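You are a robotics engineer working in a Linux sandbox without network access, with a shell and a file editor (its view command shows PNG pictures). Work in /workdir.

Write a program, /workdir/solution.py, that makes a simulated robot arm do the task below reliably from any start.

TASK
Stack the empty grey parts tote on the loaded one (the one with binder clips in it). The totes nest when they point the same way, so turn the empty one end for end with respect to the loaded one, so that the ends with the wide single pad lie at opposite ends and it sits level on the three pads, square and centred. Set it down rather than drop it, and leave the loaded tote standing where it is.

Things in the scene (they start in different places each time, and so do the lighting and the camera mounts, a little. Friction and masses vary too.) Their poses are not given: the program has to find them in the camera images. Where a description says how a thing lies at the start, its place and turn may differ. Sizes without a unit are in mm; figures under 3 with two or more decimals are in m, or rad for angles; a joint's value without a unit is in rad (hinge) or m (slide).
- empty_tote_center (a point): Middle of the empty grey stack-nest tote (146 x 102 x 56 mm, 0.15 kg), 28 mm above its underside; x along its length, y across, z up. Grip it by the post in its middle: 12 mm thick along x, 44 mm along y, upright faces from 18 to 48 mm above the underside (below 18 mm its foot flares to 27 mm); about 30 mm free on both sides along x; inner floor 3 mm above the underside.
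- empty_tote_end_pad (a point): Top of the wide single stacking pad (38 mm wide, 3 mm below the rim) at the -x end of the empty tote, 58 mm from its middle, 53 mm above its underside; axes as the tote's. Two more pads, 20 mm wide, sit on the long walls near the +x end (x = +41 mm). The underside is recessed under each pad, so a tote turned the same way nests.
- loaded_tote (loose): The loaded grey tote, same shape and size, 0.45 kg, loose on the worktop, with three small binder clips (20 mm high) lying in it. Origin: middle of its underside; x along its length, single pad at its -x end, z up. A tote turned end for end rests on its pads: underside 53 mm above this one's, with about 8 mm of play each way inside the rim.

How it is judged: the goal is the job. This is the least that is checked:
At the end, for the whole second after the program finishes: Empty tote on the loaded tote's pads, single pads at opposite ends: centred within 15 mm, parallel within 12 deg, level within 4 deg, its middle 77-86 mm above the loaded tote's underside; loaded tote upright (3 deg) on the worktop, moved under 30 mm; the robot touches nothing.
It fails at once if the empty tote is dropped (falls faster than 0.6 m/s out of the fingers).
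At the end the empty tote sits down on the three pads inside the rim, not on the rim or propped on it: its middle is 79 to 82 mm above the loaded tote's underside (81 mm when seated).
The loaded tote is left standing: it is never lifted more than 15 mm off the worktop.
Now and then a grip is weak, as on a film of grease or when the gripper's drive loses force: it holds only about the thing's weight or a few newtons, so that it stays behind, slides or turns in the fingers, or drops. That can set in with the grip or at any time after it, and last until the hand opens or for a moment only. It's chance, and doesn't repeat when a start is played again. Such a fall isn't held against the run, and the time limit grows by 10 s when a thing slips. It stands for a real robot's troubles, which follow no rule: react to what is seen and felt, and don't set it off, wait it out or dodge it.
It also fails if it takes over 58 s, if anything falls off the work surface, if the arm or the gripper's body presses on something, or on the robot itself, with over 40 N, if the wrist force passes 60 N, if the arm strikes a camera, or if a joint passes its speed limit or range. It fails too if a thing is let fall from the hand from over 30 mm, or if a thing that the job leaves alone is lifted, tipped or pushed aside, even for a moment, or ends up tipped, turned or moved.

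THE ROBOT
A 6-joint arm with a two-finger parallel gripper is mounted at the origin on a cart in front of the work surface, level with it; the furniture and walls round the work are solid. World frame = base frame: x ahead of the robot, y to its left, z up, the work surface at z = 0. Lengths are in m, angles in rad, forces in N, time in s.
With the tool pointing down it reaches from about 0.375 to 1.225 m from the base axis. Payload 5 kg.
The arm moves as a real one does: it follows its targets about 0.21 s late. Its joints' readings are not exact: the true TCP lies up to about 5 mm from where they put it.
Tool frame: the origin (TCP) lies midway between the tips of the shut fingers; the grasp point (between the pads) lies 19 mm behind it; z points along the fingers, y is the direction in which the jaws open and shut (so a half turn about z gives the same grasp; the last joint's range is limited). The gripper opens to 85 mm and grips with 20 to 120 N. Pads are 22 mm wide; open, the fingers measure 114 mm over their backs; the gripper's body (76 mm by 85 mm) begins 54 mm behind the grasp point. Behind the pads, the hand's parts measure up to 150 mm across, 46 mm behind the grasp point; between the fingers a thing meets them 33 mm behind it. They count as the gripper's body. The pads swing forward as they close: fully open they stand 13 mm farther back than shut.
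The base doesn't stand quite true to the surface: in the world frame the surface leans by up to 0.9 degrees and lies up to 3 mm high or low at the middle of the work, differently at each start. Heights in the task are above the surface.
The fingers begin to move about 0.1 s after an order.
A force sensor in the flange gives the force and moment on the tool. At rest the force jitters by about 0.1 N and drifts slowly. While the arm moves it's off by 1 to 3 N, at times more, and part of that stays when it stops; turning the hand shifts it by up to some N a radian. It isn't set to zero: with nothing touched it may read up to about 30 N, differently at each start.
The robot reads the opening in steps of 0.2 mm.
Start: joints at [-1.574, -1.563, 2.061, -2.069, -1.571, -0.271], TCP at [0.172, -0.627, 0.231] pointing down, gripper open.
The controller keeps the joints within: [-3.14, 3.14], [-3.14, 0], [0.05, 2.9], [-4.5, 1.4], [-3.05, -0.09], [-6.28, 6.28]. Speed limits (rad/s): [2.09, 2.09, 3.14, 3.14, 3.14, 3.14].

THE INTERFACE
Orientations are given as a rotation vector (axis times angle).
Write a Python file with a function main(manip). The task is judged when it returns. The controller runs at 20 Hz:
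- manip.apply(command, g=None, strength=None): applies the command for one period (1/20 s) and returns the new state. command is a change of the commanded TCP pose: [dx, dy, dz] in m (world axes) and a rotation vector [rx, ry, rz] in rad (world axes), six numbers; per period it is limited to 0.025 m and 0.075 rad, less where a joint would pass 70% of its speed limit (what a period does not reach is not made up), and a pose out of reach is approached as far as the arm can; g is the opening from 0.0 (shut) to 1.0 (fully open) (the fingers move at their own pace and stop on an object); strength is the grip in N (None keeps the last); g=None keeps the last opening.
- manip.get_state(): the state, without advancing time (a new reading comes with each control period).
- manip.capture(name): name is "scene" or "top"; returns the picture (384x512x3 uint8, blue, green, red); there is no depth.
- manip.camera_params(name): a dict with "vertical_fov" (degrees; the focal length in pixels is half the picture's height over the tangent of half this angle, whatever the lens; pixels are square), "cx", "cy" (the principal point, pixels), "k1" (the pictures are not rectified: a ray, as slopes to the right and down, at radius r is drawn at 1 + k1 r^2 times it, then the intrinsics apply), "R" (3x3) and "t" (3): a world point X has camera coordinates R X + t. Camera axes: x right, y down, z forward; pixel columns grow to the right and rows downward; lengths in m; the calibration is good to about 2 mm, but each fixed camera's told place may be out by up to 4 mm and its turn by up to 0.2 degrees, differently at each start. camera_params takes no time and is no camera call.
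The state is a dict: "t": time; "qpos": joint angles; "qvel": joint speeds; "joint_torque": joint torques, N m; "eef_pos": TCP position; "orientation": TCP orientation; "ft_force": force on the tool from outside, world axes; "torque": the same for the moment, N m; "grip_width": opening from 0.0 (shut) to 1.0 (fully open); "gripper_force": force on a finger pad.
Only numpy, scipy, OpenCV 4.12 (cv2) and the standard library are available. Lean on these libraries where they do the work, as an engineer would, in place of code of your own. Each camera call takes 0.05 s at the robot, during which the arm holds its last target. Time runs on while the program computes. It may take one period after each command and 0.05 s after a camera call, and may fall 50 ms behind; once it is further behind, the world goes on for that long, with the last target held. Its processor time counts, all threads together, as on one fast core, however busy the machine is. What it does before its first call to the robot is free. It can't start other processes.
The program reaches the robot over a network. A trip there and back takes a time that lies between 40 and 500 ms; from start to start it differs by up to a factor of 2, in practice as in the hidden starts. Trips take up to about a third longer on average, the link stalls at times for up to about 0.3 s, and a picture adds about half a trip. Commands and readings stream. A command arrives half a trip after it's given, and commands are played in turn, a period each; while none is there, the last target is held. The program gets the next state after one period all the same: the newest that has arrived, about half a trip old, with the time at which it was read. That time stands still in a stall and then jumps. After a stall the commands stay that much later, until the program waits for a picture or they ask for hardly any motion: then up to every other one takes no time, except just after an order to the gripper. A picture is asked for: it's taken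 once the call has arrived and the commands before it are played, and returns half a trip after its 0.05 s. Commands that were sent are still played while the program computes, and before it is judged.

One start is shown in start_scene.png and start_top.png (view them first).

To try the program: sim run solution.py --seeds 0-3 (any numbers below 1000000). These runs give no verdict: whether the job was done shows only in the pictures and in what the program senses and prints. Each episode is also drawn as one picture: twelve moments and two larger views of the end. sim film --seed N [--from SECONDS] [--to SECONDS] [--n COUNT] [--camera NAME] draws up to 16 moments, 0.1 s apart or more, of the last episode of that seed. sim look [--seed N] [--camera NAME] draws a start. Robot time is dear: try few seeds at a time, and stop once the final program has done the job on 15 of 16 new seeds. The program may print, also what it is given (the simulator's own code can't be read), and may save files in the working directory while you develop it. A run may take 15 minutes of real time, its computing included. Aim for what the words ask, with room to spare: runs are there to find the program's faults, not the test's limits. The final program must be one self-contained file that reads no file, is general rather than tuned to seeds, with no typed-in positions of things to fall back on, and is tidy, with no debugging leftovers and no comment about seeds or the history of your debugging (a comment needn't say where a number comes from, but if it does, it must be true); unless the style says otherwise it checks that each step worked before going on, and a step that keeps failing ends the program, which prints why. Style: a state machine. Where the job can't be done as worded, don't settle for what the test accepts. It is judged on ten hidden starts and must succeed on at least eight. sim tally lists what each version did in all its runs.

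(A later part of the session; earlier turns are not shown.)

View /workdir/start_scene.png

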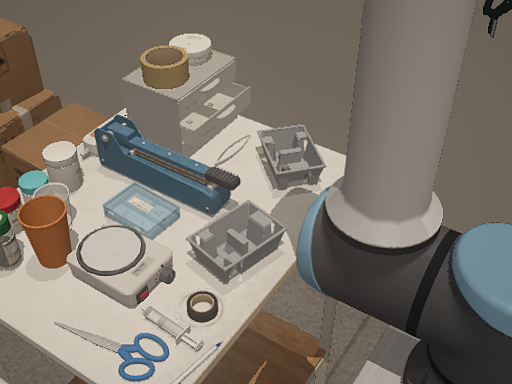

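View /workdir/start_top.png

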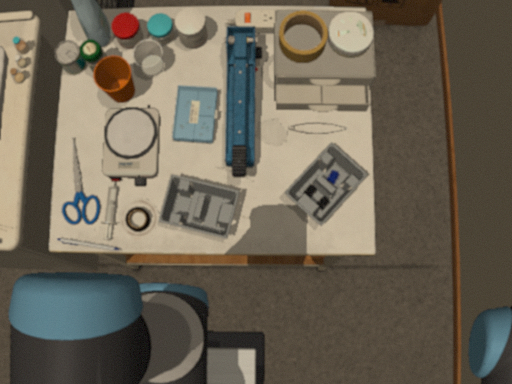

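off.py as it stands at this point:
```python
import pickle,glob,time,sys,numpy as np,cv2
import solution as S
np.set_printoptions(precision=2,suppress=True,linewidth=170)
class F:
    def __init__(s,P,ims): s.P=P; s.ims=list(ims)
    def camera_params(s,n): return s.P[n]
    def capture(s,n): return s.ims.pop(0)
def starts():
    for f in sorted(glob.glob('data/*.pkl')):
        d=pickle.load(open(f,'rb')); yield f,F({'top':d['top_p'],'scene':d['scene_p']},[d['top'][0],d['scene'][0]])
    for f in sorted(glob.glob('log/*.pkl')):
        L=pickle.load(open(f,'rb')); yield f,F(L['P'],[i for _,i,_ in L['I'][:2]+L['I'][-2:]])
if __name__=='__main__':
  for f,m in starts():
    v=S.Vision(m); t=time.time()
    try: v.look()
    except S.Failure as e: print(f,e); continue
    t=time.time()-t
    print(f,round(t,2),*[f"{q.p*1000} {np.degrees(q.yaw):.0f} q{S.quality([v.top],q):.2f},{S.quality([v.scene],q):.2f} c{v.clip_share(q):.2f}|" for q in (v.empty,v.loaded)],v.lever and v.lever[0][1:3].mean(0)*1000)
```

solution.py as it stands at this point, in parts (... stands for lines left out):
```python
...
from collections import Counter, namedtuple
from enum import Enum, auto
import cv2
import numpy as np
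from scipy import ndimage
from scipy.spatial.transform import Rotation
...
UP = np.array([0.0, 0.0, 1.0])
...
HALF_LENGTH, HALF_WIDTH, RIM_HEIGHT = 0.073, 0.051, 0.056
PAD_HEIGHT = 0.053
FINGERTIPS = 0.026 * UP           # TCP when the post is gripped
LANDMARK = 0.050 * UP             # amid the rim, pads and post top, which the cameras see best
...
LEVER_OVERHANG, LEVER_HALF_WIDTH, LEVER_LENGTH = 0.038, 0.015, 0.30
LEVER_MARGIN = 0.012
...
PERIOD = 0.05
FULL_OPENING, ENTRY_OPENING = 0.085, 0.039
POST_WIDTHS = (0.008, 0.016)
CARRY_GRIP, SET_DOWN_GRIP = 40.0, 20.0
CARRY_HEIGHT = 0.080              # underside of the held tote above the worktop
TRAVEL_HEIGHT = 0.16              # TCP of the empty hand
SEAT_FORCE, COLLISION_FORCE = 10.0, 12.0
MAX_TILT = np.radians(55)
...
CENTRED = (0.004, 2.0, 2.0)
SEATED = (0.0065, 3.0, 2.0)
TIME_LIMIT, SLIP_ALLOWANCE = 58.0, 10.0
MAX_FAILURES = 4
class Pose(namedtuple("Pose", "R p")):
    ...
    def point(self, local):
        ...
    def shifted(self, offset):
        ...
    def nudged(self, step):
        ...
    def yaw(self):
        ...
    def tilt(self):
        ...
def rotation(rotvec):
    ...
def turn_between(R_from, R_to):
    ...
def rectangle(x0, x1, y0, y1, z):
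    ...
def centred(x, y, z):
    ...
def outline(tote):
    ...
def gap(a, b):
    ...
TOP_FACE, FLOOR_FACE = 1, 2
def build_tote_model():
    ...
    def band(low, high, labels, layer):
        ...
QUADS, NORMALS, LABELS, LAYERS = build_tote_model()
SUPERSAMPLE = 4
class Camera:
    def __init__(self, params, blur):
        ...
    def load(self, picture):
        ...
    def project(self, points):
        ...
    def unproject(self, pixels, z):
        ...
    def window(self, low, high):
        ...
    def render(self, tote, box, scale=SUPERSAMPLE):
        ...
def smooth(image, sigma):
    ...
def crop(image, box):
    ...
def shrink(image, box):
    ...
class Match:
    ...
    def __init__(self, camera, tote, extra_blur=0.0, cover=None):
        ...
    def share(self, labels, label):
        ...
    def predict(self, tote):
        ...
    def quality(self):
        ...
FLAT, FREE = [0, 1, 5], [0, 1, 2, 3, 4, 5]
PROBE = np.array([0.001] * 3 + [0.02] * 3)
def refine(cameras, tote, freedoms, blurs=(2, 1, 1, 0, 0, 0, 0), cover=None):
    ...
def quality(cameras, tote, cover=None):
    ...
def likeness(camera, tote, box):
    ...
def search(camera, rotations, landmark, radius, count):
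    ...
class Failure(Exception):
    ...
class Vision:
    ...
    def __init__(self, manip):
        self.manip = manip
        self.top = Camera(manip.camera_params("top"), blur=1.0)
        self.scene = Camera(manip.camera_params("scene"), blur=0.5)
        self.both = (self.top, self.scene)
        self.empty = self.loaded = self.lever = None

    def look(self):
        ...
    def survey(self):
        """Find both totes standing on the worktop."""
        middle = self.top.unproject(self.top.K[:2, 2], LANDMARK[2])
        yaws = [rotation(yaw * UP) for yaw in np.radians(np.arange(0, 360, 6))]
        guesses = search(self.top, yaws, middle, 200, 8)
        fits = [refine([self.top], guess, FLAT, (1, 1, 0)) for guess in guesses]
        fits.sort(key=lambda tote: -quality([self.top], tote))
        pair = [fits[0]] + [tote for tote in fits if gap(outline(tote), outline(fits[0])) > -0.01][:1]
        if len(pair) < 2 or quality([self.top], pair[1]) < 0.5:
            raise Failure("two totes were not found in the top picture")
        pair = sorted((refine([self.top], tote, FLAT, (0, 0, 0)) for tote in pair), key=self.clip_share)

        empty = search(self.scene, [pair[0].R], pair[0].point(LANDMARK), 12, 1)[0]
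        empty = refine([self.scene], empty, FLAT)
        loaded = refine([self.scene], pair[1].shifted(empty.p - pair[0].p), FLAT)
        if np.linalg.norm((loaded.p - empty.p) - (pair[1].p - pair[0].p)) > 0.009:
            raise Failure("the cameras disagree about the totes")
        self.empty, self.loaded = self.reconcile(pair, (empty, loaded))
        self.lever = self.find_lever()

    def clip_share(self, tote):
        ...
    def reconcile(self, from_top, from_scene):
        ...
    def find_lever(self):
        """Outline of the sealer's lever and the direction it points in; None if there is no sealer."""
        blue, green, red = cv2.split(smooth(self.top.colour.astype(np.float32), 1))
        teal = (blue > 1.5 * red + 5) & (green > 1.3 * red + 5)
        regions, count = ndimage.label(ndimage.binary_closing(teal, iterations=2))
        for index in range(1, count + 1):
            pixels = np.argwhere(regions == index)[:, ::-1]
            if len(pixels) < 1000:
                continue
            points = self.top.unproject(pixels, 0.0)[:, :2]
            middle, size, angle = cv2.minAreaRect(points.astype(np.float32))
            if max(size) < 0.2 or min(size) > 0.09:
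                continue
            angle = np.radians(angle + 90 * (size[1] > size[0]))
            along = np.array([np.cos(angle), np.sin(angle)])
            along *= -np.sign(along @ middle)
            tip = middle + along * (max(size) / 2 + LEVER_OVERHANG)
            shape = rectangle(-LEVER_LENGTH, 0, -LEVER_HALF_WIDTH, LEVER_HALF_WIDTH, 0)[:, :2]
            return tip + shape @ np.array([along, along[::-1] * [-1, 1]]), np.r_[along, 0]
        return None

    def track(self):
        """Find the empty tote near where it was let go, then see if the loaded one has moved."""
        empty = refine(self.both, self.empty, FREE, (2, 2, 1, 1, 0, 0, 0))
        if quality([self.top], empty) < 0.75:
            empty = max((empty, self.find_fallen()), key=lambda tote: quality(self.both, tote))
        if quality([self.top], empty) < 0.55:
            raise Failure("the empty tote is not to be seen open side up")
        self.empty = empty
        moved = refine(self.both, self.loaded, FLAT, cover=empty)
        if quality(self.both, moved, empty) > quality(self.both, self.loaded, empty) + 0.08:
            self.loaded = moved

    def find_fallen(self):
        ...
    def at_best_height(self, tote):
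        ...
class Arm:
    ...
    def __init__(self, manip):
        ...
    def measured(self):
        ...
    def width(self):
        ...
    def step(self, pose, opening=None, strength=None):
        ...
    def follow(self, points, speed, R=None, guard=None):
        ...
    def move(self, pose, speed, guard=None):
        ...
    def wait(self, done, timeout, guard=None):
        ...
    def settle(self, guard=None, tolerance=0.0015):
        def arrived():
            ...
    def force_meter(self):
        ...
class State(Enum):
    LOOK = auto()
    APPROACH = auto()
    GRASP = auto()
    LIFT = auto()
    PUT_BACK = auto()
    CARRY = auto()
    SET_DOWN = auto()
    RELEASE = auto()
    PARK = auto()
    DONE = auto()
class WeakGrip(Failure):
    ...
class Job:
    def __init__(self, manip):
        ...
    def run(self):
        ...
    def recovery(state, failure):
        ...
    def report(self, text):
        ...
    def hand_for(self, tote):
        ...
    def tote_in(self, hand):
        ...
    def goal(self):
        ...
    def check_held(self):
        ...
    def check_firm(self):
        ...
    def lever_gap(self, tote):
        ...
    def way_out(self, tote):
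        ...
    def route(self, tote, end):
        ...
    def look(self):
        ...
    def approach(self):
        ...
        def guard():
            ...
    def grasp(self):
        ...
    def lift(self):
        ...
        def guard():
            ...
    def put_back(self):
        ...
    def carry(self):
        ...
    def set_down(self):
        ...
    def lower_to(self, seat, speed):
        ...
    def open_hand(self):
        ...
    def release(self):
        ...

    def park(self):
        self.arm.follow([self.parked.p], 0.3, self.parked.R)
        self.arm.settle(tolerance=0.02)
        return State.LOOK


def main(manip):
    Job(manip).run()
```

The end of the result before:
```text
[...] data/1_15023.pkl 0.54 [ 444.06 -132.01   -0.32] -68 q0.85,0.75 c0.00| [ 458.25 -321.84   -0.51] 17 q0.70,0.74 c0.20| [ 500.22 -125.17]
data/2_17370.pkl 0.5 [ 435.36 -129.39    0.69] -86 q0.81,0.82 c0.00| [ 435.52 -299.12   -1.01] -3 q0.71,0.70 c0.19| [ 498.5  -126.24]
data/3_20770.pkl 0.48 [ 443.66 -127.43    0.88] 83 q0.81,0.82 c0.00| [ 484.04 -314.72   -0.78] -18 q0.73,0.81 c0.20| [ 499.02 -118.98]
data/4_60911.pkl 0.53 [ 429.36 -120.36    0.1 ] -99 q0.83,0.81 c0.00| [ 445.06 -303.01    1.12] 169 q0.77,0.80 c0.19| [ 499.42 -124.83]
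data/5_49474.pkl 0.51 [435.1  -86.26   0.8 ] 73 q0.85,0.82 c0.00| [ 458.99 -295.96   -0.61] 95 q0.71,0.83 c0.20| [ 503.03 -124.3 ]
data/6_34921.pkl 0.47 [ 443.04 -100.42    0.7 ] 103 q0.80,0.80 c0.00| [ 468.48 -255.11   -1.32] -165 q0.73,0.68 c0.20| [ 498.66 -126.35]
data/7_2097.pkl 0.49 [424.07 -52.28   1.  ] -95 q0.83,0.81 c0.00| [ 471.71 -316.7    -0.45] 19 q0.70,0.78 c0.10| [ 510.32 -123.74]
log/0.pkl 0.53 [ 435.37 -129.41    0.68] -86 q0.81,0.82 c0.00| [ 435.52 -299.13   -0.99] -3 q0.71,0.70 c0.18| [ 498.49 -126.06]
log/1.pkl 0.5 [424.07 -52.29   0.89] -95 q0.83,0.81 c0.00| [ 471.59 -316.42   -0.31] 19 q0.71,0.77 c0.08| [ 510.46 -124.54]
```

```bash
cd /workdir; cat > t5.py <<'E'
from off import *
ims=[]
for f,m in list(starts())[:8]:
    v=S.Vision(m); v.look(); top=v.top
    yaws=[S.rotation(y*S.UP) for y in np.radians(np.arange(0,360,6))]
    g=S.search(top,yaws,top.unproject(top.K[:2,2],.05),200,8)
    fits=[S.refine([top],x,S.FLAT,(1,1,0)) for x in g]
    print([(int(q.p[0]*1000),int(q.p[1]*1000),round(S.quality([top],q),2)) for q in fits])
    print('   flipped',[round(S.quality([top],S.refine([top],S.Pose(q.R@S.rotation(np.pi*S.UP),q.p),S.FLAT)),2) for q in (v.empty,v.loaded)])
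    b,gr,r=cv2.split(S.smooth(top.colour.astype(np.float32),1)); teal=(b>1.5*r+5)&(gr>1.3*r+5)
    c=top.project(np.array([.62,-.125,.05])).astype(int); box=np.r_[c[0]-30,max(c[1]-100,0),60,190]
    ims+=[S.crop(top.colour,box),np.repeat(S.crop(teal,box)[...,None]*np.uint8(255),3,2)]
cv2.imwrite('a.png',cv2.resize(np.hstack(ims),None,fx=2,fy=2))
E
OMP_NUM_THREADS=1 python3 t5.py
```

View /workdir/a.png

```text
[(458, -244, np.float64(0.59)), (462, -22, np.float64(0.62)), (760, -141, np.float64(0.3)), (740, -163, np.float64(0.22)), (420, -250, np.float64(0.26)), (552, -134, np.float64(0.06)), (722, -181, np.float64(0.2)), (783, -252, np.float64(0.2))]
   flipped [np.float64(0.3), np.float64(0.24)]
[(458, -321, np.float64(0.7)), (443, -132, np.float64(0.84)), (456, -317, np.float64(0.51)), (761, -144, np.float64(0.18)), (780, -245, np.float64(0.16)), (719, -244, np.float64(0.2)), (444, -131, np.float64(0.84)), (441, -133, np.float64(0.71))]
   flipped [np.float64(0.44), np.float64(0.3)]
[(435, -299, np.float64(0.71)), (435, -129, np.float64(0.81)), (758, -145, np.float64(0.27)), (777, -246, np.float64(0.21)), (426, -298, np.float64(0.29)), (150, -121, np.float64(0.21)), (437, -129, np.float64(0.67)), (162, -20, np.float64(0.33))]
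   flipped [np.float64(0.44), np.float64(0.31)]
[(443, -127, np.float64(0.81)), (483, -314, np.float64(0.74)), (757, -145, np.float64(0.23)), (775, -240, np.float64(0.12)), (440, -159, np.float64(0.49)), (464, -307, np.float64(0.34)), (778, -252, np.float64(0.14)), (438, -177, np.float64(0.4))]
   flipped [np.float64(0.41), np.float64(0.29)]
[(444, -303, np.float64(0.77)), (429, -120, np.float64(0.83)), (775, -244, np.float64(0.14)), (756, -143, np.float64(0.22)), (480, -310, np.float64(0.39)), (439, -69, np.float64(0.52)), (435, -89, np.float64(0.55)), (779, -259, np.float64(0.2))]
   flipped [np.float64(0.41), np.float64(0.38)]
[(435, -86, np.float64(0.85)), (458, -296, np.float64(0.72)), (434, -86, np.float64(0.83)), (759, -153, np.float64(0.18)), (435, -86, np.float64(0.85)), (779, -245, np.float64(0.12)), (783, -257, np.float64(0.21)), (424, -119, np.float64(0.5))]
   flipped [np.float64(0.36), np.float64(0.34)]
[(443, -100, np.float64(0.8)), (468, -255, np.float64(0.73)), (131, -122, np.float64(0.11)), (440, -100, np.float64(0.69)), (761, -141, np.float64(0.23)), (782, -258, np.float64(0.22)), (780, -240, np.float64(0.19)), (760, -151, np.float64(0.09))]
   flipped [np.float64(0.4), np.float64(0.33)]
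[(424, -52, np.float64(0.82)), (471, -316, np.float64(0.69)), (765, -144, np.float64(0.21)), (783, -246, np.float64(0.15)), (427, -23, np.float64(0.44)), (429, 0, np.float64(0.4)), (405, -22, np.float64(0.33)), (742, -166, np.float64(0.14))]
   flipped [np.float64(0.37), np.float64(0.24)]
```

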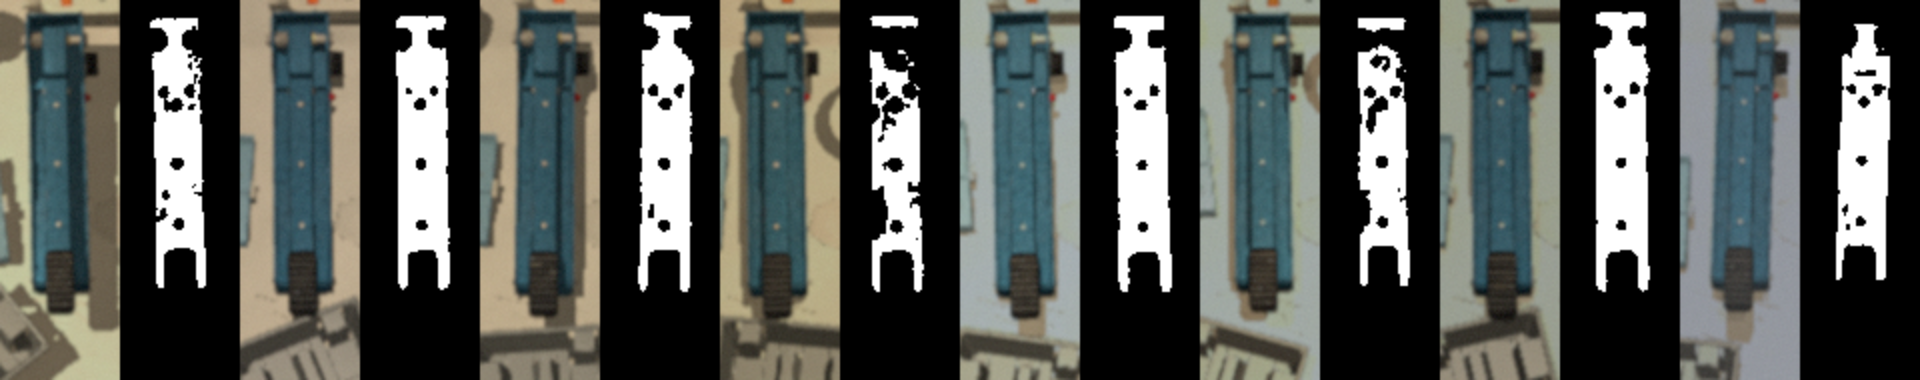

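```bash
cd /workdir; python3 - <<'E'
s=open('solution.py').read()
def rep(a,b):
    global s
    assert s.count(a)==1,a; s=s.replace(a,b)
rep('''        blue, green, red = cv2.split(smooth(self.top.colour.astype(np.float32), 1))
        teal = (blue > 1.5 * red + 5) & (green > 1.3 * red + 5)
''','''        white = np.median(self.top.colour[self.top.grey > np.percentile(self.top.grey, 85)], axis=0)
        blue, green, red = cv2.split(smooth(self.top.colour / white, 0.7))
        teal = (blue > 1.3 * red + 0.03) & (green > 1.15 * red + 0.02) & (red < 0.5)
''')
rep("self.top.unproject(pixels, 0.0)[:, :2]","self.top.unproject(pixels, 0.02)[:, :2]")
rep("quality([self.top], pair[1]) < 0.5:","quality([self.top], pair[1]) < 0.42:")
rep("        self.lever = self.find_lever()\n","        self.usual_quality = quality([self.top], self.empty)\n        self.lever = self.find_lever()\n")
rep("self.empty = self.loaded = self.lever = None","self.empty = self.loaded = self.lever = self.usual_quality = None")
rep("empty) < 0.75:","empty) < 0.88 * self.usual_quality:")
rep("empty) < 0.55:","empty) < 0.65 * self.usual_quality:")
open('solution.py','w').write(s)
E
OMP_NUM_THREADS=1 python3 off.py | cut -d'|' -f3
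cat > mk.sh <<'E'
#!/bin/bash
# dev build: solution + recorder (+ optional fault injection file)
{ sed 's/^def main(manip):/def _main(manip):/' solution.py; cat rec.py; cat ${1:-/dev/null}; cat <<'X'
def main(m0):
    m=globals().get('Inject',Rec)(m0)
    try: _main(m)
    finally: m.save()
X
} > dev.py
E
chmod +x mk.sh; ./mk.sh; sim run dev.py --seeds 0-7
```

```text
 [ 494.21 -123.21]
 [ 493.47 -123.63]
 [ 492.05 -128.97]
 [ 492.91 -116.93]
 [ 494.44 -125.49]
 [ 496.21 -124.73]
 [ 493.96 -127.  ]
 [ 502.36 -125.97]
 [ 492.06 -128.98]
 [ 503.77 -125.41]
seed 0: ran (32.02 s, 1.19 s of it while the program computed)
  peaks (forces smoothed over 0.04 s; joint_speed as a share of its limit): {'wrist_N': 24.83, 'joint_speed': 0.43}
  printed:
      1.1 s  tote is [   8.2 -169.5  -51.3] mm from its seat, turned 96.5 deg, tilted 0.0 deg
     13.9 s  set down +0.3 mm from the expected height, pressing 11 N
     18.2 s  tote is [-0.7  4.3 -0.3] mm from its seat, turned -0.3 deg, tilted 0.5 deg
     26.2 s  set down -0.3 mm from the expected height, pressing 11 N
     30.6 s  tote is [-2.2  1.5 -0.3] mm from its seat, turned 0.7 deg, tilted 0.6 deg
     30.6 s  done: the tote is seated on the pads
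    LOG log/3.pkl
seed 1: ran (21.8 s, 0.88 s of it while the program computed)
  peaks (forces smoothed over 0.04 s; joint_speed as a share of its limit): {'wrist_N': 22.22, 'joint_speed': 0.43}
  printed:
      1.3 s  tote is [  95.9 -165.9  -51.4] mm from its seat, turned -78.6 deg, tilted 0.0 deg
     14.5 s  set down +1.6 mm from the expected height, pressing 11 N
     20.4 s  tote is [-1.   0.1 -0.7] mm from its seat, turned -0.3 deg, tilted 1.0 deg
     20.4 s  done: the tote is seated on the pads
    LOG log/2.pkl
seed 2: ran (40.02 s, 1.52 s of it while the program computed)
  peaks (forces smoothed over 0.04 s; joint_speed as a share of its limit): {'wrist_N': 29.97, 'joint_speed': 0.55}
  printed:
      1.1 s  tote is [ -31.8 -220.   -50.8] mm from its seat, turned -60.5 deg, tilted 0.0 deg
      6.4 s  LIFT failed: the tote caught on something
     11.1 s  tote is [ -34.2 -218.2  -51. ] mm from its seat, turned -60.8 deg, tilted 1.9 deg
     16.3 s  LIFT failed: the tote caught on something
     21.1 s  tote is [ -36.7 -216.4  -51. ] mm from its seat, turned -61.3 deg, tilted 1.9 deg
     34.3 s  set down -0.5 mm from the expected height, pressing 15 N
     38.6 s  tote is [-2.6  5.3 -0.4] mm from its seat, turned -0.3 deg, tilted 0.5 deg
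     38.6 s  done: the tote is seated on the pads
    LOG log/5.pkl
seed 3: ran (38.01 s, 1.37 s of it while the program computed)
  peaks (forces smoothed over 0.04 s; joint_speed as a share of its limit): {'wrist_N': 2.81, 'joint_speed': 0.63}
  printed:
      1.1 s  tote is [ -41.5 -185.7  -52.8] mm from its seat, turned 94.7 deg, tilted 0.0 deg
      6.3 s  LIFT failed: the tote caught on something
     11.1 s  tote is [ -38.4 -180.1  -52.6] mm from its seat, turned 94.5 deg, tilted 1.3 deg
     16.3 s  LIFT failed: the tote caught on something
     21.0 s  tote is [ -30.2 -173.7  -52.7] mm from its seat, turned 94.1 deg, tilted 0.8 deg
     26.1 s  LIFT failed: the tote caught on something
     30.7 s  tote is [ -28.5 -169.3  -52.6] mm from its seat, turned 93.8 deg, tilted 1.2 deg
     36.5 s  LIFT failed: the tote caught on something
     36.5 s  giving up: LIFT keeps failing
    LOG log/4.pkl
seed 4: ran (34.78 s, 1.19 s of it while the program computed)
  peaks (forces smoothed over 0.04 s; joint_speed as a share of its limit): {'wrist_N': 30.81, 'joint_speed': 0.43}
  printed:
      1.2 s  tote is [-50.4 176.3 -54. ] mm from its seat, turned -88.4 deg, tilted 0.0 deg
     14.7 s  set down -0.5 mm from the expected height, pressing 12 N
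     20.6 s  tote is [ 2.3 -5.8  0.2] mm from its seat, turned -0.2 deg, tilted 0.7 deg
     28.9 s  set down +0.2 mm from the expected height, pressing 12 N
     33.4 s  tote is [ 0.2 -0.1  0.2] mm from its seat, turned -0.2 deg, tilted 0.6 deg
     33.4 s  done: the tote is seated on the pads
    LOG log/7.pkl
seed 5: ran (34.31 s, 1.05 s of it while the program computed)
  peaks (forces smoothed over 0.04 s; joint_speed as a share of its limit): {'wrist_N': 23.47, 'joint_speed': 0.61}
  printed:
      1.1 s  tote is [-211.    -4.8  -51.5] mm from its seat, turned 157.6 deg, tilted 0.0 deg
     15.2 s  set down -0.1 mm from the expected height, pressing 11 N
     20.0 s  tote is [ 4.   6.9 -0.1] mm from its seat, turned -0.1 deg, tilted 1.4 deg
     28.4 s  set down -0.8 mm from the expected height, pressing 12 N
     32.9 s  tote is [-0.1  0.9 -1. ] mm from its seat, turned -0.3 deg, tilted 0.7 deg
     32.9 s  done: the tote is seated on the pads
    LOG log/8.pkl
seed 6: ran (20.92 s, 0.82 s of it while the program computed)
  peaks (forces smoothed over 0.04 s; joint_speed as a share of its limit): {'wrist_N': 24.79, 'joint_speed': 0.43}
  printed:
      1.3 s  tote is [ -42.6 -265.   -51.8] mm from its seat, turned 65.3 deg, tilted 0.0 deg
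     14.6 s  set down +0.3 mm from the expected height, pressing 11 N
     19.5 s  tote is [-3.8  0.8  0.3] mm from its seat, turned -0.3 deg, tilted 0.4 deg
     19.5 s  done: the tote is seated on the pads
    LOG log/6.pkl
seed 7: ran (21.97 s, 0.88 s of it while the program computed)
  peaks (forces smoothed over 0.04 s; joint_speed as a share of its limit): {'wrist_N': 11.6, 'joint_speed': 0.43}
  printed:
      1.1 s  tote is [ 14.2 156.1 -51. ] mm from its seat, turned 88.3 deg, tilted 0.0 deg
     15.9 s  set down -7.1 mm from the expected height, pressing 9 N
     20.6 s  tote is [-0.7 -3.7 -0.7] mm from its seat, turned 0.1 deg, tilted 0.9 deg
     20.6 s  done: the tote is seated on the pads
    LOG log/9.pkl
seed 0 drawn, picture: /workdir/pics/film_18_0.png
seed 1 drawn, picture: /workdir/pics/film_18_1.png
seed 2 drawn, picture: /workdir/pics/film_18_2.png
seed 3 drawn, picture: /workdir/pics/film_18_3.png
seed 4 drawn, picture: /workdir/pics/film_18_4.png
seed 5 drawn, picture: /workdir/pics/film_18_5.png
seed 6 drawn, picture: /workdir/pics/film_18_6.png
seed 7 drawn, picture: /workdir/pics/film_18_7.png
8 run
```

```bash
cd /workdir; cat > tr.py <<'E'
import pickle,sys,numpy as np
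np.set_printoptions(precision=1,suppress=True,linewidth=150)
L=pickle.load(open(f'log/{sys.argv[1]}.pkl','rb')); a,b=map(float,sys.argv[2:4]); k=int(sys.argv[4]) if len(sys.argv)>4 else 1
for s,c in list(zip(L['S'],L['C']))[::k]:
    if a<s['t']<b: print(f"{s['t']:.2f}",c[0][:3]*1000,c[1],c[2],s['eef_pos']*1000,s['ft_force'],s['torque']*10,round(s['grip_width']*85,1),round(s['gripper_force']))
E
python3 tr.py 4 5.2 7.2; echo; python3 tr.py 5 5.7 6.9; echo; python3 tr.py 9 6 16.6 3
```

```text
5.25 [0. 0. 0.] None None [ 444.  -132.    29.8] [ 3.9 -2.3 -0.3] [-0.2 -0.3  0.2] 39.0 0
5.30 [0. 0. 0.] None None [ 444.  -132.    28.4] [ 4.  -2.2 -0.3] [-0.2 -0.4  0.2] 39.0 0
5.35 [0. 0. 0.] None None [ 444.  -132.    27.4] [ 4.4 -2.3 -0.1] [-0.4 -0.4  0.2] 39.0 0
5.40 [0. 0. 0.] None None [ 444.  -132.    26.7] [ 4.1 -2.7  0.4] [-0.4 -0.5  0.3] 39.0 0
5.45 [0. 0. 0.] 0.0 40.0 [ 444.  -132.    26.3] [ 4.4 -2.7  0.5] [-0.4 -0.4  0.3] 39.0 0
5.50 [0. 0. 0.] None None [ 444.  -132.    26.1] [ 4.1 -2.8  0.1] [-0.4 -0.4  0.2] 39.0 0
5.55 [0. 0. 0.] None None [ 444.  -132.    25.9] [ 4.5 -2.9  0.1] [-0.4 -0.5  0.3] 39.0 0
5.60 [0. 0. 0.] None None [ 444.  -132.    25.8] [ 4.4 -2.9  0.3] [-0.4 -0.5  0.2] 39.0 0
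5.65 [0. 0. 0.] None None [ 444.  -132.    25.8] [ 4.7 -2.6  0.2] [-0.4 -0.4  0.2] 39.0 0
5.70 [0. 0. 0.] None None [ 444.  -132.    25.7] [ 4.4 -2.6  0.2] [-0.4 -0.5  0.2] 39.0 0
5.75 [0. 0. 0.] None None [ 444.  -132.    25.7] [ 4.7 -2.6  0.4] [-0.4 -0.5  0.3] 33.0 0
5.79 [0. 0. 0.] None None [ 444.  -132.    25.7] [ 4.4 -2.6  0.4] [-0.4 -0.5  0.3] 27.1 0
5.85 [0. 0. 0.] None None [ 444.  -132.    25.7] [ 4.3 -1.6  0.9] [2.9 0.4 0.2] 18.2 1
5.90 [0. 0. 0.] None None [ 444.  -132.    25.7] [ 2.6  0.6 10.1] [5.9 2.9 0.1] 11.1 33
5.94 [0.  0.  0.4] None None [ 444.1 -132.1   25.8] [ 4.3 -2.3  1.8] [0.8 0.2 0.2] 10.9 41
5.99 [0.  0.  1.1] None None [ 444.1 -132.1   25.8] [ 4.  -2.4  2. ] [0.5 0.  0.2] 10.9 41
6.05 [0.  0.  1.5] None None [ 444.1 -132.1   25.8] [ 4.2 -2.5  2.2] [0.6 0.1 0.2] 10.9 41
6.10 [0.  0.  1.5] None None [ 444.1 -132.1   25.8] [ 4.1 -2.6  2.1] [0.5 0.1 0.2] 10.9 41
6.15 [0.  0.  1.1] None None [ 444.1 -132.1   25.8] [ 4.2 -2.3  1.9] [0.5 0.1 0.1] 10.9 41
6.20 [0.  0.  0.4] None None [ 444.1 -132.1   25.8] [ 4.6 -2.8  1.1] [-0.3 -0.9  0.2] 10.9 41
6.24 [-0.7 -0.3  0. ] None None [ 444.1 -132.    25.9] [ 4.3 -2.9 -1.1] [-0.6 -0.8  0.3] 10.9 41
6.29 [-2.  -0.9  0. ] None None [ 443.9 -131.9   26.1] [ 4.5 -2.6 -1.9] [-0.3 -0.5  0.3] 10.9 41
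6.35 [-2.9 -1.4  0. ] None None [ 443.9 -131.9   26.9] [ 4.3 -2.1 -2.4] [-0.3 -0.6  0.3] 10.9 41
6.40 [0. 0. 0.] 0.4588235294117647 None [ 443.9 -131.9   27.8] [ 4.4 -2.3 -2.1] [-0.2 -0.5  0.2] 10.9 41
6.45 [0. 0. 0.] None None [ 443.9 -131.9   28.8] [ 4.  -2.7 -1.3] [-0.3 -0.5  0.3] 10.9 41
6.50 [0. 0. 0.] None None [ 443.9 -132.    29.7] [ 4.1 -2.2 -1.4] [-0.2 -0.7  0.3] 10.9 41
6.54 [0. 0. 0.] None None [ 443.7 -132.1   30.3] [ 4.2 -2.2 -1.3] [-0.  -0.9  0.2] 10.9 41
6.60 [0. 0. 0.] None None [ 442.9 -132.5   30.8] [ 4.6 -1.9 -0.6] [ 0.  -1.1  0.2] 10.9 41
6.65 [0. 0. 0.] None None [ 441.7 -133.    31.1] [ 4.2 -1.8 -1.1] [-0.3 -0.3  0.2] 10.9 41
6.70 [0. 0. 0.] None None [ 440.7 -133.5   31.3] [ 3.8 -2.2  0.9] [-0.5 -0.2  0.3] 16.9 0
6.75 [0. 0. 0.] None None [ 440.  -133.9   31.5] [ 4.2 -2.   0.8] [-0.4 -0.2  0.2] 24.2 0
6.80 [0. 0. 0.] None None [ 439.4 -134.1   31.6] [ 3.8 -2.8  0.5] [-0.5 -0.2  0.2] 31.7 0
6.85 [0. 0. 0.] None None [ 439.1 -134.3   31.6] [ 3.5 -2.5  0.2] [-0.4 -0.3  0.2] 38.2 0
6.90 [0.  0.  0.7] None None [ 438.8 -134.4   31.6] [ 3.7 -2.5  0. ] [-0.3 -0.3  0.2] 39.0 0
6.95 [0.  0.  1.9] None None [ 438.7 -134.5   31.7] [ 3.5 -2.3  0. ] [-0.4 -0.3  0.3] 39.0 0
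7.00 [0.  0.  3.2] None None [ 438.6 -134.5   31.7] [ 3.8 -2.6  0.4] [-0.4 -0.4  0.3] 39.0 0
7.05 [0.  0.  4.4] None None [ 438.5 -134.5   31.7] [ 3.7 -2.4  0.5] [-0.3 -0.3  0.2] 39.0 0
7.10 [0.  0.  5.5] None None [ 438.5 -134.6   31.7] [ 3.5 -2.5  0.4] [-0.4 -0.4  0.3] 39.0 0
7.15 [0.  0.  6.5] None None [ 438.5 -134.6   31.7] [ 3.9 -2.6  0. ] [-0.4 -0.3  0.2] 39.0 0

5.73 [0. 0. 0.] None None [462.3 -22.   26.5] [ -2.7  -4.5 -10.9] [-1.1 -0.9  0.7] 39.0 0
5.79 [0. 0. 0.] None None [462.3 -22.   26.4] [ -2.8  -4.3 -11.1] [-1.1 -1.   0.7] 39.0 0
5.84 [0. 0. 0.] None None [462.3 -22.   26.3] [ -2.7  -4.4 -10.7] [-1.1 -0.9  0.8] 39.0 0
5.89 [0. 0. 0.] None None [462.3 -22.   26.2] [ -2.9  -4.5 -10.6] [-1.1 -1.   0.7] 39.0 0
5.94 [0. 0. 0.] None None [462.3 -22.   26.2] [ -3.   -4.1 -10.8] [-1.1 -0.9  0.8] 33.0 0
5.99 [0. 0. 0.] None None [462.3 -22.   26.2] [ -2.9  -4.4 -10.6] [-1.1 -1.   0.8] 25.7 0
6.04 [0. 0. 0.] None None [462.3 -22.   26.2] [ -2.5  -4.3 -10.9] [-1.1 -1.   0.7] 18.2 0
6.09 [0. 0. 0.] None None [462.3 -22.   26.1] [-5.7  0.5 -0.1] [9.6 5.4 0.4] 11.1 36
6.14 [0.  0.  0.5] None None [462.4 -22.1  26.2] [-3.4 -4.3 -8.2] [-0.8  0.8  0.8] 11.1 41
6.19 [0.  0.  1.4] None None [462.4 -22.1  26.2] [-3.4 -4.2 -7.9] [-0.9  0.7  0.9] 11.1 41
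6.24 [0.  0.  2.3] None None [462.4 -22.1  26.2] [-3.3 -4.3 -8.2] [-0.8  0.7  0.8] 11.1 41
6.29 [0.  0.  3.2] None None [462.4 -22.1  26.2] [-3.5 -4.2 -7.9] [-0.8  0.8  0.9] 11.1 41
6.34 [0. 0. 4.] None None [462.4 -22.1  26.3] [-3.  -4.4 -9.2] [-1.1 -0.2  0.8] 11.1 41
6.39 [0.  0.  4.6] None None [462.3 -22.1  26.4] [ -2.7  -4.3 -12.7] [-1.1 -1.2  0.7] 11.1 41
6.44 [0. 0. 0.] 0.4588235294117647 None [462.2 -22.   26.9] [ -2.9  -4.1 -12.7] [-1.  -1.   0.7] 11.1 41
6.49 [0. 0. 0.] None None [462.1 -22.   27.9] [ -3.2  -4.6 -13.3] [-1.1 -1.1  0.8] 11.1 41
6.54 [0. 0. 0.] None None [462.1 -22.   29.6] [ -2.3  -4.6 -13.4] [-1.1 -1.1  0.7] 11.1 41
6.59 [0. 0. 0.] None None [462.1 -22.   32. ] [ -3.   -4.3 -13.9] [-1.1 -1.   0.7] 11.1 41
6.64 [0. 0. 0.] None None [462.2 -22.   34.8] [ -3.2  -4.  -13. ] [-1.1 -1.1  0.7] 11.1 41
6.69 [0. 0. 0.] None None [462.3 -22.   37.2] [ -2.5  -4.6 -12. ] [-1.3 -1.1  0.8] 16.9 0
6.73 [0. 0. 0.] None None [462.4 -22.1  38.7] [ -1.9  -4.3 -12. ] [-1.3 -1.   0.6] 23.1 0
6.79 [0. 0. 0.] None None [462.4 -22.1  40.1] [ -1.8  -4.2 -11.9] [-1.3 -1.   0.6] 31.7 0
6.84 [0. 0. 0.] None None [462.4 -22.1  40.9] [ -2.   -4.3 -11.5] [-1.2 -1.   0.7] 38.2 0
6.89 [0.  0.  0.7] None None [462.4 -22.1  41.4] [ -1.8  -4.2 -11.3] [-1.1 -1.   0.6] 39.0 0

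6.14 [0.  0.  1.1] None None [ 443.2 -100.5   26.8] [-2.9 -5.5  3.8] [ 0.2  2.  -0.2] 11.1 41
6.29 [-1.7 -0.   0. ] None None [ 442.9 -100.4   27.3] [-2.9 -5.7 -0.2] [-1.2  0.6 -0.2] 11.1 41
6.45 [-3.7 -0.   0. ] None None [ 442.9 -100.4   30.2] [-2.  -6.1  0.2] [-1.3  0.4 -0.3] 11.1 41
6.59 [-2.7 -0.   0. ] None None [ 441.9 -100.4   31.9] [-1.5 -6.1  0.2] [-1.2 -0.2 -0.3] 11.1 41
6.73 [0.  0.  0.5] None None [ 436.5 -100.5   32.5] [-2.  -6.4 -0.7] [-1.3  0.1 -0.3] 11.1 41
6.89 [0.  0.  3.6] None None [ 427.2 -100.5   32.6] [-1.8 -6.1 -0.8] [-1.3  0.8 -0.3] 11.1 41
7.04 [0.  0.  5.7] None None [ 421.4 -100.5   33. ] [-2.6 -5.8 -0.8] [-1.3  1.  -0.3] 11.1 41
7.20 [0.  0.  6.2] None None [ 419.5 -100.5   37.5] [-2.6 -5.9 -0.7] [-1.2  0.7 -0.2] 11.1 41
7.35 [0.  0.  5.1] None None [ 419.1 -100.6   48.5] [-1.4 -5.5 -1.3] [-1.4  0.4 -0.3] 11.1 41
7.49 [0.  0.  2.7] None None [ 419.2 -100.7   63.5] [-2.2 -6.4 -0.6] [-1.4  0.6 -0.2] 11.1 41
7.65 [0. 0. 0.] None None [ 419.2 -100.8   81.5] [-1.3 -5.6 -1.1] [-1.3  0.4 -0.3] 11.1 41
7.80 [0. 0. 0.] None None [ 419.2 -100.8   95. ] [-1.8 -5.5  0.5] [-1.2  0.5 -0.3] 11.1 41
7.94 [ 1.4 -4.3  0. ] None None [ 419.2 -100.7  101.7] [-2.5 -6.  -0.4] [-1.3  0.7 -0.2] 11.1 41
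8.09 [ 2.  -8.8  0. ] None None [ 419.1 -100.7  103.8] [-2.2 -6.1 -1.2] [-1.   0.6 -0.3] 11.1 41
8.24 [  2.6 -11.5   0. ] None None [ 420.1 -104.4  104.3] [-2.3 -6.  -1.3] [-0.2  0.8 -0.3] 11.1 41
8.40 [  2.7 -11.9   0. ] None None [ 424.2 -119.7  104.6] [-3.2 -4.7 -0.9] [ 0.1  1.  -0.1] 11.1 41
8.53 [ 2.9 -9.7  0. ] None None [ 429.7 -142.1  104.7] [-2.5 -5.6  0.1] [-0.5  0.5 -0.4] 11.1 41
8.69 [ 3.5 -5.1  0. ] None None [ 437.8 -176.   104.9] [-1.7 -5.9 -0.7] [-1.1  0.4 -0.3] 11.1 41
8.85 [0.9 0.  0. ] None None [ 446.5 -210.6  104.9] [-1.9 -6.  -0.9] [-2.2  0.9 -0.2] 11.1 41
8.99 [0. 0. 0.] None None [ 456.2 -234.7  104.9] [-2.2 -5.7 -0.4] [-2.4  0.3 -0.1] 11.1 41
9.15 [0. 0. 0.] None None [ 464.5 -249.4  104.8] [-1.8 -6.5 -0.7] [-2.2  0.  -0.1] 11.1 41
9.30 [0. 0. 0.] None None [ 467.4 -253.6  104.6] [-2.8 -6.3 -0.5] [-1.6  0.4 -0.2] 11.1 41
9.45 [0. 0. 0.] None None [ 468.2 -254.7  104.6] [-3.2 -5.8 -0.1] [-1.2  0.5 -0.2] 11.1 41
9.60 [0. 0. 0.] None None [ 468.4 -254.9  104.6] [-2.  -4.2  0.4] [-0.9  0.3 -0.2] 11.1 41
9.74 [ 0.  0. -0.] None None [ 468.4 -255.   104.6] [-2.2 -5.9 -0.8] [-1.3  0.4 -0.5] 11.1 41
9.90 [0. 0. 0.] None None [ 468.4 -255.   104.6] [-0.3 -5.9 -0.6] [-1.2  0.1 -0.6] 11.1 41
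10.04 [0. 0. 0.] None None [ 468.4 -255.   104.6] [ 0.1 -5.2 -0.6] [-1.2 -0.1 -0.7] 11.1 41
10.19 [0. 0. 0.] None None [ 468.4 -255.   104.6] [-0.2 -6.1 -1.2] [-1.4  0.  -0.9] 11.1 41
10.35 [0. 0. 0.] None None [ 468.4 -255.   104.6] [ 0.9 -5.9 -1.6] [-1.5 -0.3 -0.8] 11.1 41
10.49 [0. 0. 0.] None None [ 468.4 -255.   104.6] [ 1.6 -6.3 -0.3] [-1.4 -0.5 -0.7] 11.1 41
10.64 [0. 0. 0.] None None [ 468.4 -255.   104.6] [ 1.6 -6.9  0.3] [-1.6 -0.5 -0.7] 11.1 41
10.80 [0. 0. 0.] None None [ 468.4 -255.   104.6] [ 1.3 -7.2 -0.3] [-1.8 -0.6 -0.7] 11.1 41
10.94 [0. 0. 0.] None None [ 468.4 -255.   104.6] [ 2.6 -7.  -0.2] [-1.7 -0.7 -0.6] 11.1 41
11.08 [0. 0. 0.] None 20.0 [ 468.4 -255.   104.6] [ 2.5 -6.7 -0.8] [-1.6 -0.6 -0.6] 11.1 41
11.25 [ 0.   0.  -0.8] None None [ 468.4 -255.   104.6] [ 2.3 -6.8 -0.6] [-1.6 -0.6 -0.6] 11.1 41
11.37 [ 0.   0.  -0.8] None None [ 468.4 -255.   104.6] [ 2.6 -7.3 -0.6] [-1.7 -0.7 -0.5] 11.1 41
11.37 [ 0.   0.  -0.8] None None [ 468.4 -255.   104.6] [ 2.6 -7.3 -0.6] [-1.7 -0.7 -0.5] 11.1 41
11.69 [ 0.   0.  -0.8] None None [ 468.4 -255.   102.1] [ 2.7 -8.  -0.4] [-1.9 -0.7 -0.7] 11.7 15
11.85 [ 0.   0.  -0.8] None None [ 468.4 -255.   101.6] [ 2.9 -8.2 -0.4] [-1.8 -0.7 -0.6] 11.7 14
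11.93 [ 0.   0.  -0.8] None None [ 468.4 -255.   101.1] [ 3.1 -8.  -0.5] [-1.8 -0.6 -0.7] 11.7 14
12.14 [ 0.   0.  -0.8] None None [ 468.4 -255.    98.3] [ 2.7 -7.7 -0.6] [-1.8 -0.7 -0.6] 11.7 14
12.30 [ 0.   0.  -0.8] None None [ 468.4 -255.    96. ] [ 3.  -7.9 -0.3] [-1.9 -0.6 -0.6] 11.7 14
12.44 [ 0.   0.  -0.8] None None [ 468.4 -255.    93.9] [ 1.8 -7.8 -0.4] [-1.8 -0.5 -0.7] 11.7 15
12.60 [ 0.   0.  -0.8] None None [ 468.4 -255.    91.6] [ 2.4 -7.4 -0.6] [-1.8 -0.6 -0.7] 11.7 15
12.75 [0. 0. 0.] None None [ 468.4 -255.    89.3] [ 2.7 -6.7  0. ] [-1.6 -0.7 -0.5] 11.7 15
12.90 [0. 0. 0.] None None [ 468.4 -255.    87.1] [ 2.7 -6.9  0. ] [-1.7 -0.7 -0.6] 11.7 15
13.04 [0. 0. 0.] None None [ 468.4 -255.    84.9] [ 2.1 -7.3 -0.1] [-1.7 -0.5 -0.7] 11.7 14
13.19 [0. 0. 0.] None None [ 468.4 -255.    82.7] [ 2.6 -7.8 -0.1] [-1.9 -0.7 -0.7] 11.7 14
13.35 [ 0.   0.  -0.3] None None [ 468.4 -255.    81.1] [ 2.4 -7.8 -0. ] [-1.9 -0.6 -0.7] 11.7 15
13.49 [ 0.   0.  -0.3] None None [ 468.4 -255.    80.7] [ 2.5 -7.8  0.4] [-1.9 -0.6 -0.7] 11.7 15
13.64 [ 0.   0.  -0.1] None None [ 468.4 -255.    80.3] [ 2.3 -7.6 -0. ] [-2.  -0.6 -0.6] 11.7 15
13.79 [ 0.   0.  -0.2] None None [ 468.4 -255.    79.6] [ 2.3 -8.   0.1] [-1.8 -0.6 -0.6] 11.7 15
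13.94 [ 0.   0.  -0.2] None None [ 468.4 -255.    78.8] [ 2.2 -7.8  0.1] [-1.6 -1.1 -0.7] 11.7 15
14.10 [ 0.   0.  -0.2] None None [ 468.5 -255.1   78.2] [ 2.4 -8.2  2. ] [-2.8 -0.5 -0.8] 11.7 14
14.25 [ 0.   0.  -0.2] None None [ 468.5 -255.2   77.6] [ 1.7 -8.2  2.7] [-2.1  0.2 -0.9] 11.7 15
14.38 [ 0.   0.  -0.2] None None [ 468.5 -255.2   77. ] [ 1.6 -8.3  2.4] [-2.1  0.1 -0.9] 11.7 15
14.55 [ 0.   0.  -0.3] None None [ 468.6 -255.2   76.3] [ 1.8 -8.3  2.4] [-2.2  0.1 -0.9] 11.7 15
14.70 [ 0.   0.  -0.2] None None [ 468.6 -255.2   75.7] [ 1.6 -8.2  1.9] [-2.1  0.  -0.8] 11.7 15
14.84 [ 0.   0.  -0.2] None None [ 468.6 -255.2   75. ] [ 1.8 -8.6  2. ] [-2.2 -0.  -0.8] 11.7 15
15.00 [ 0.   0.  -0.2] None None [ 468.6 -255.2   74.4] [ 1.9 -8.5  2. ] [-2.1 -0.1 -0.9] 11.7 15
15.14 [ 0.   0.  -0.2] None None [ 468.6 -255.2   73.8] [ 2.1 -8.2  1.9] [-2.  -0.3 -0.8] 11.7 15
15.29 [ 0.   0.  -0.1] None None [ 468.6 -255.2   73.1] [ 2.1 -8.6  2.1] [-2.  -0.2 -0.9] 11.7 15
15.44 [ 0.   0.  -0.2] None None [ 468.6 -255.2   72.5] [ 2.1 -8.4  2.1] [-2.  -0.3 -0.9] 11.7 15
15.60 [ 0.   0.  -0.2] None None [ 468.6 -255.2   71.9] [ 1.4 -8.2  2.5] [-2.1 -0.2 -0.9] 11.7 15
15.74 [ 0.   0.  -0.2] None None [ 468.6 -255.2   71.3] [ 1.3 -8.2  3.2] [-1.9  0.5 -0.9] 11.7 14
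15.89 [ 0.   0.  -0.2] None None [ 468.6 -255.3   70.8] [ 0.2 -7.8  6.5] [-1.8  3.  -0.7] 11.7 15
16.04 [0. 0. 0.] None None [ 468.8 -255.5   70.3] [-0.3 -7.9 10.4] [-2.2  5.1 -0.8] 11.7 15
16.19 [0. 0. 0.] None None [ 468.9 -255.7   69.9] [-0.8 -7.7 12.1] [-3.2  6.9 -0.7] 11.9 15
16.34 [0. 0. 0.] None None [ 468.8 -255.5   70.3] [ 1.3 -8.5  6.6] [-3.2  1.2 -0.7] 11.9 9
16.50 [0. 0. 0.] None None [ 468.7 -255.4   70.7] [ 2.2 -8.2  4.1] [-3.  -1.7 -0.8] 11.7 14
```

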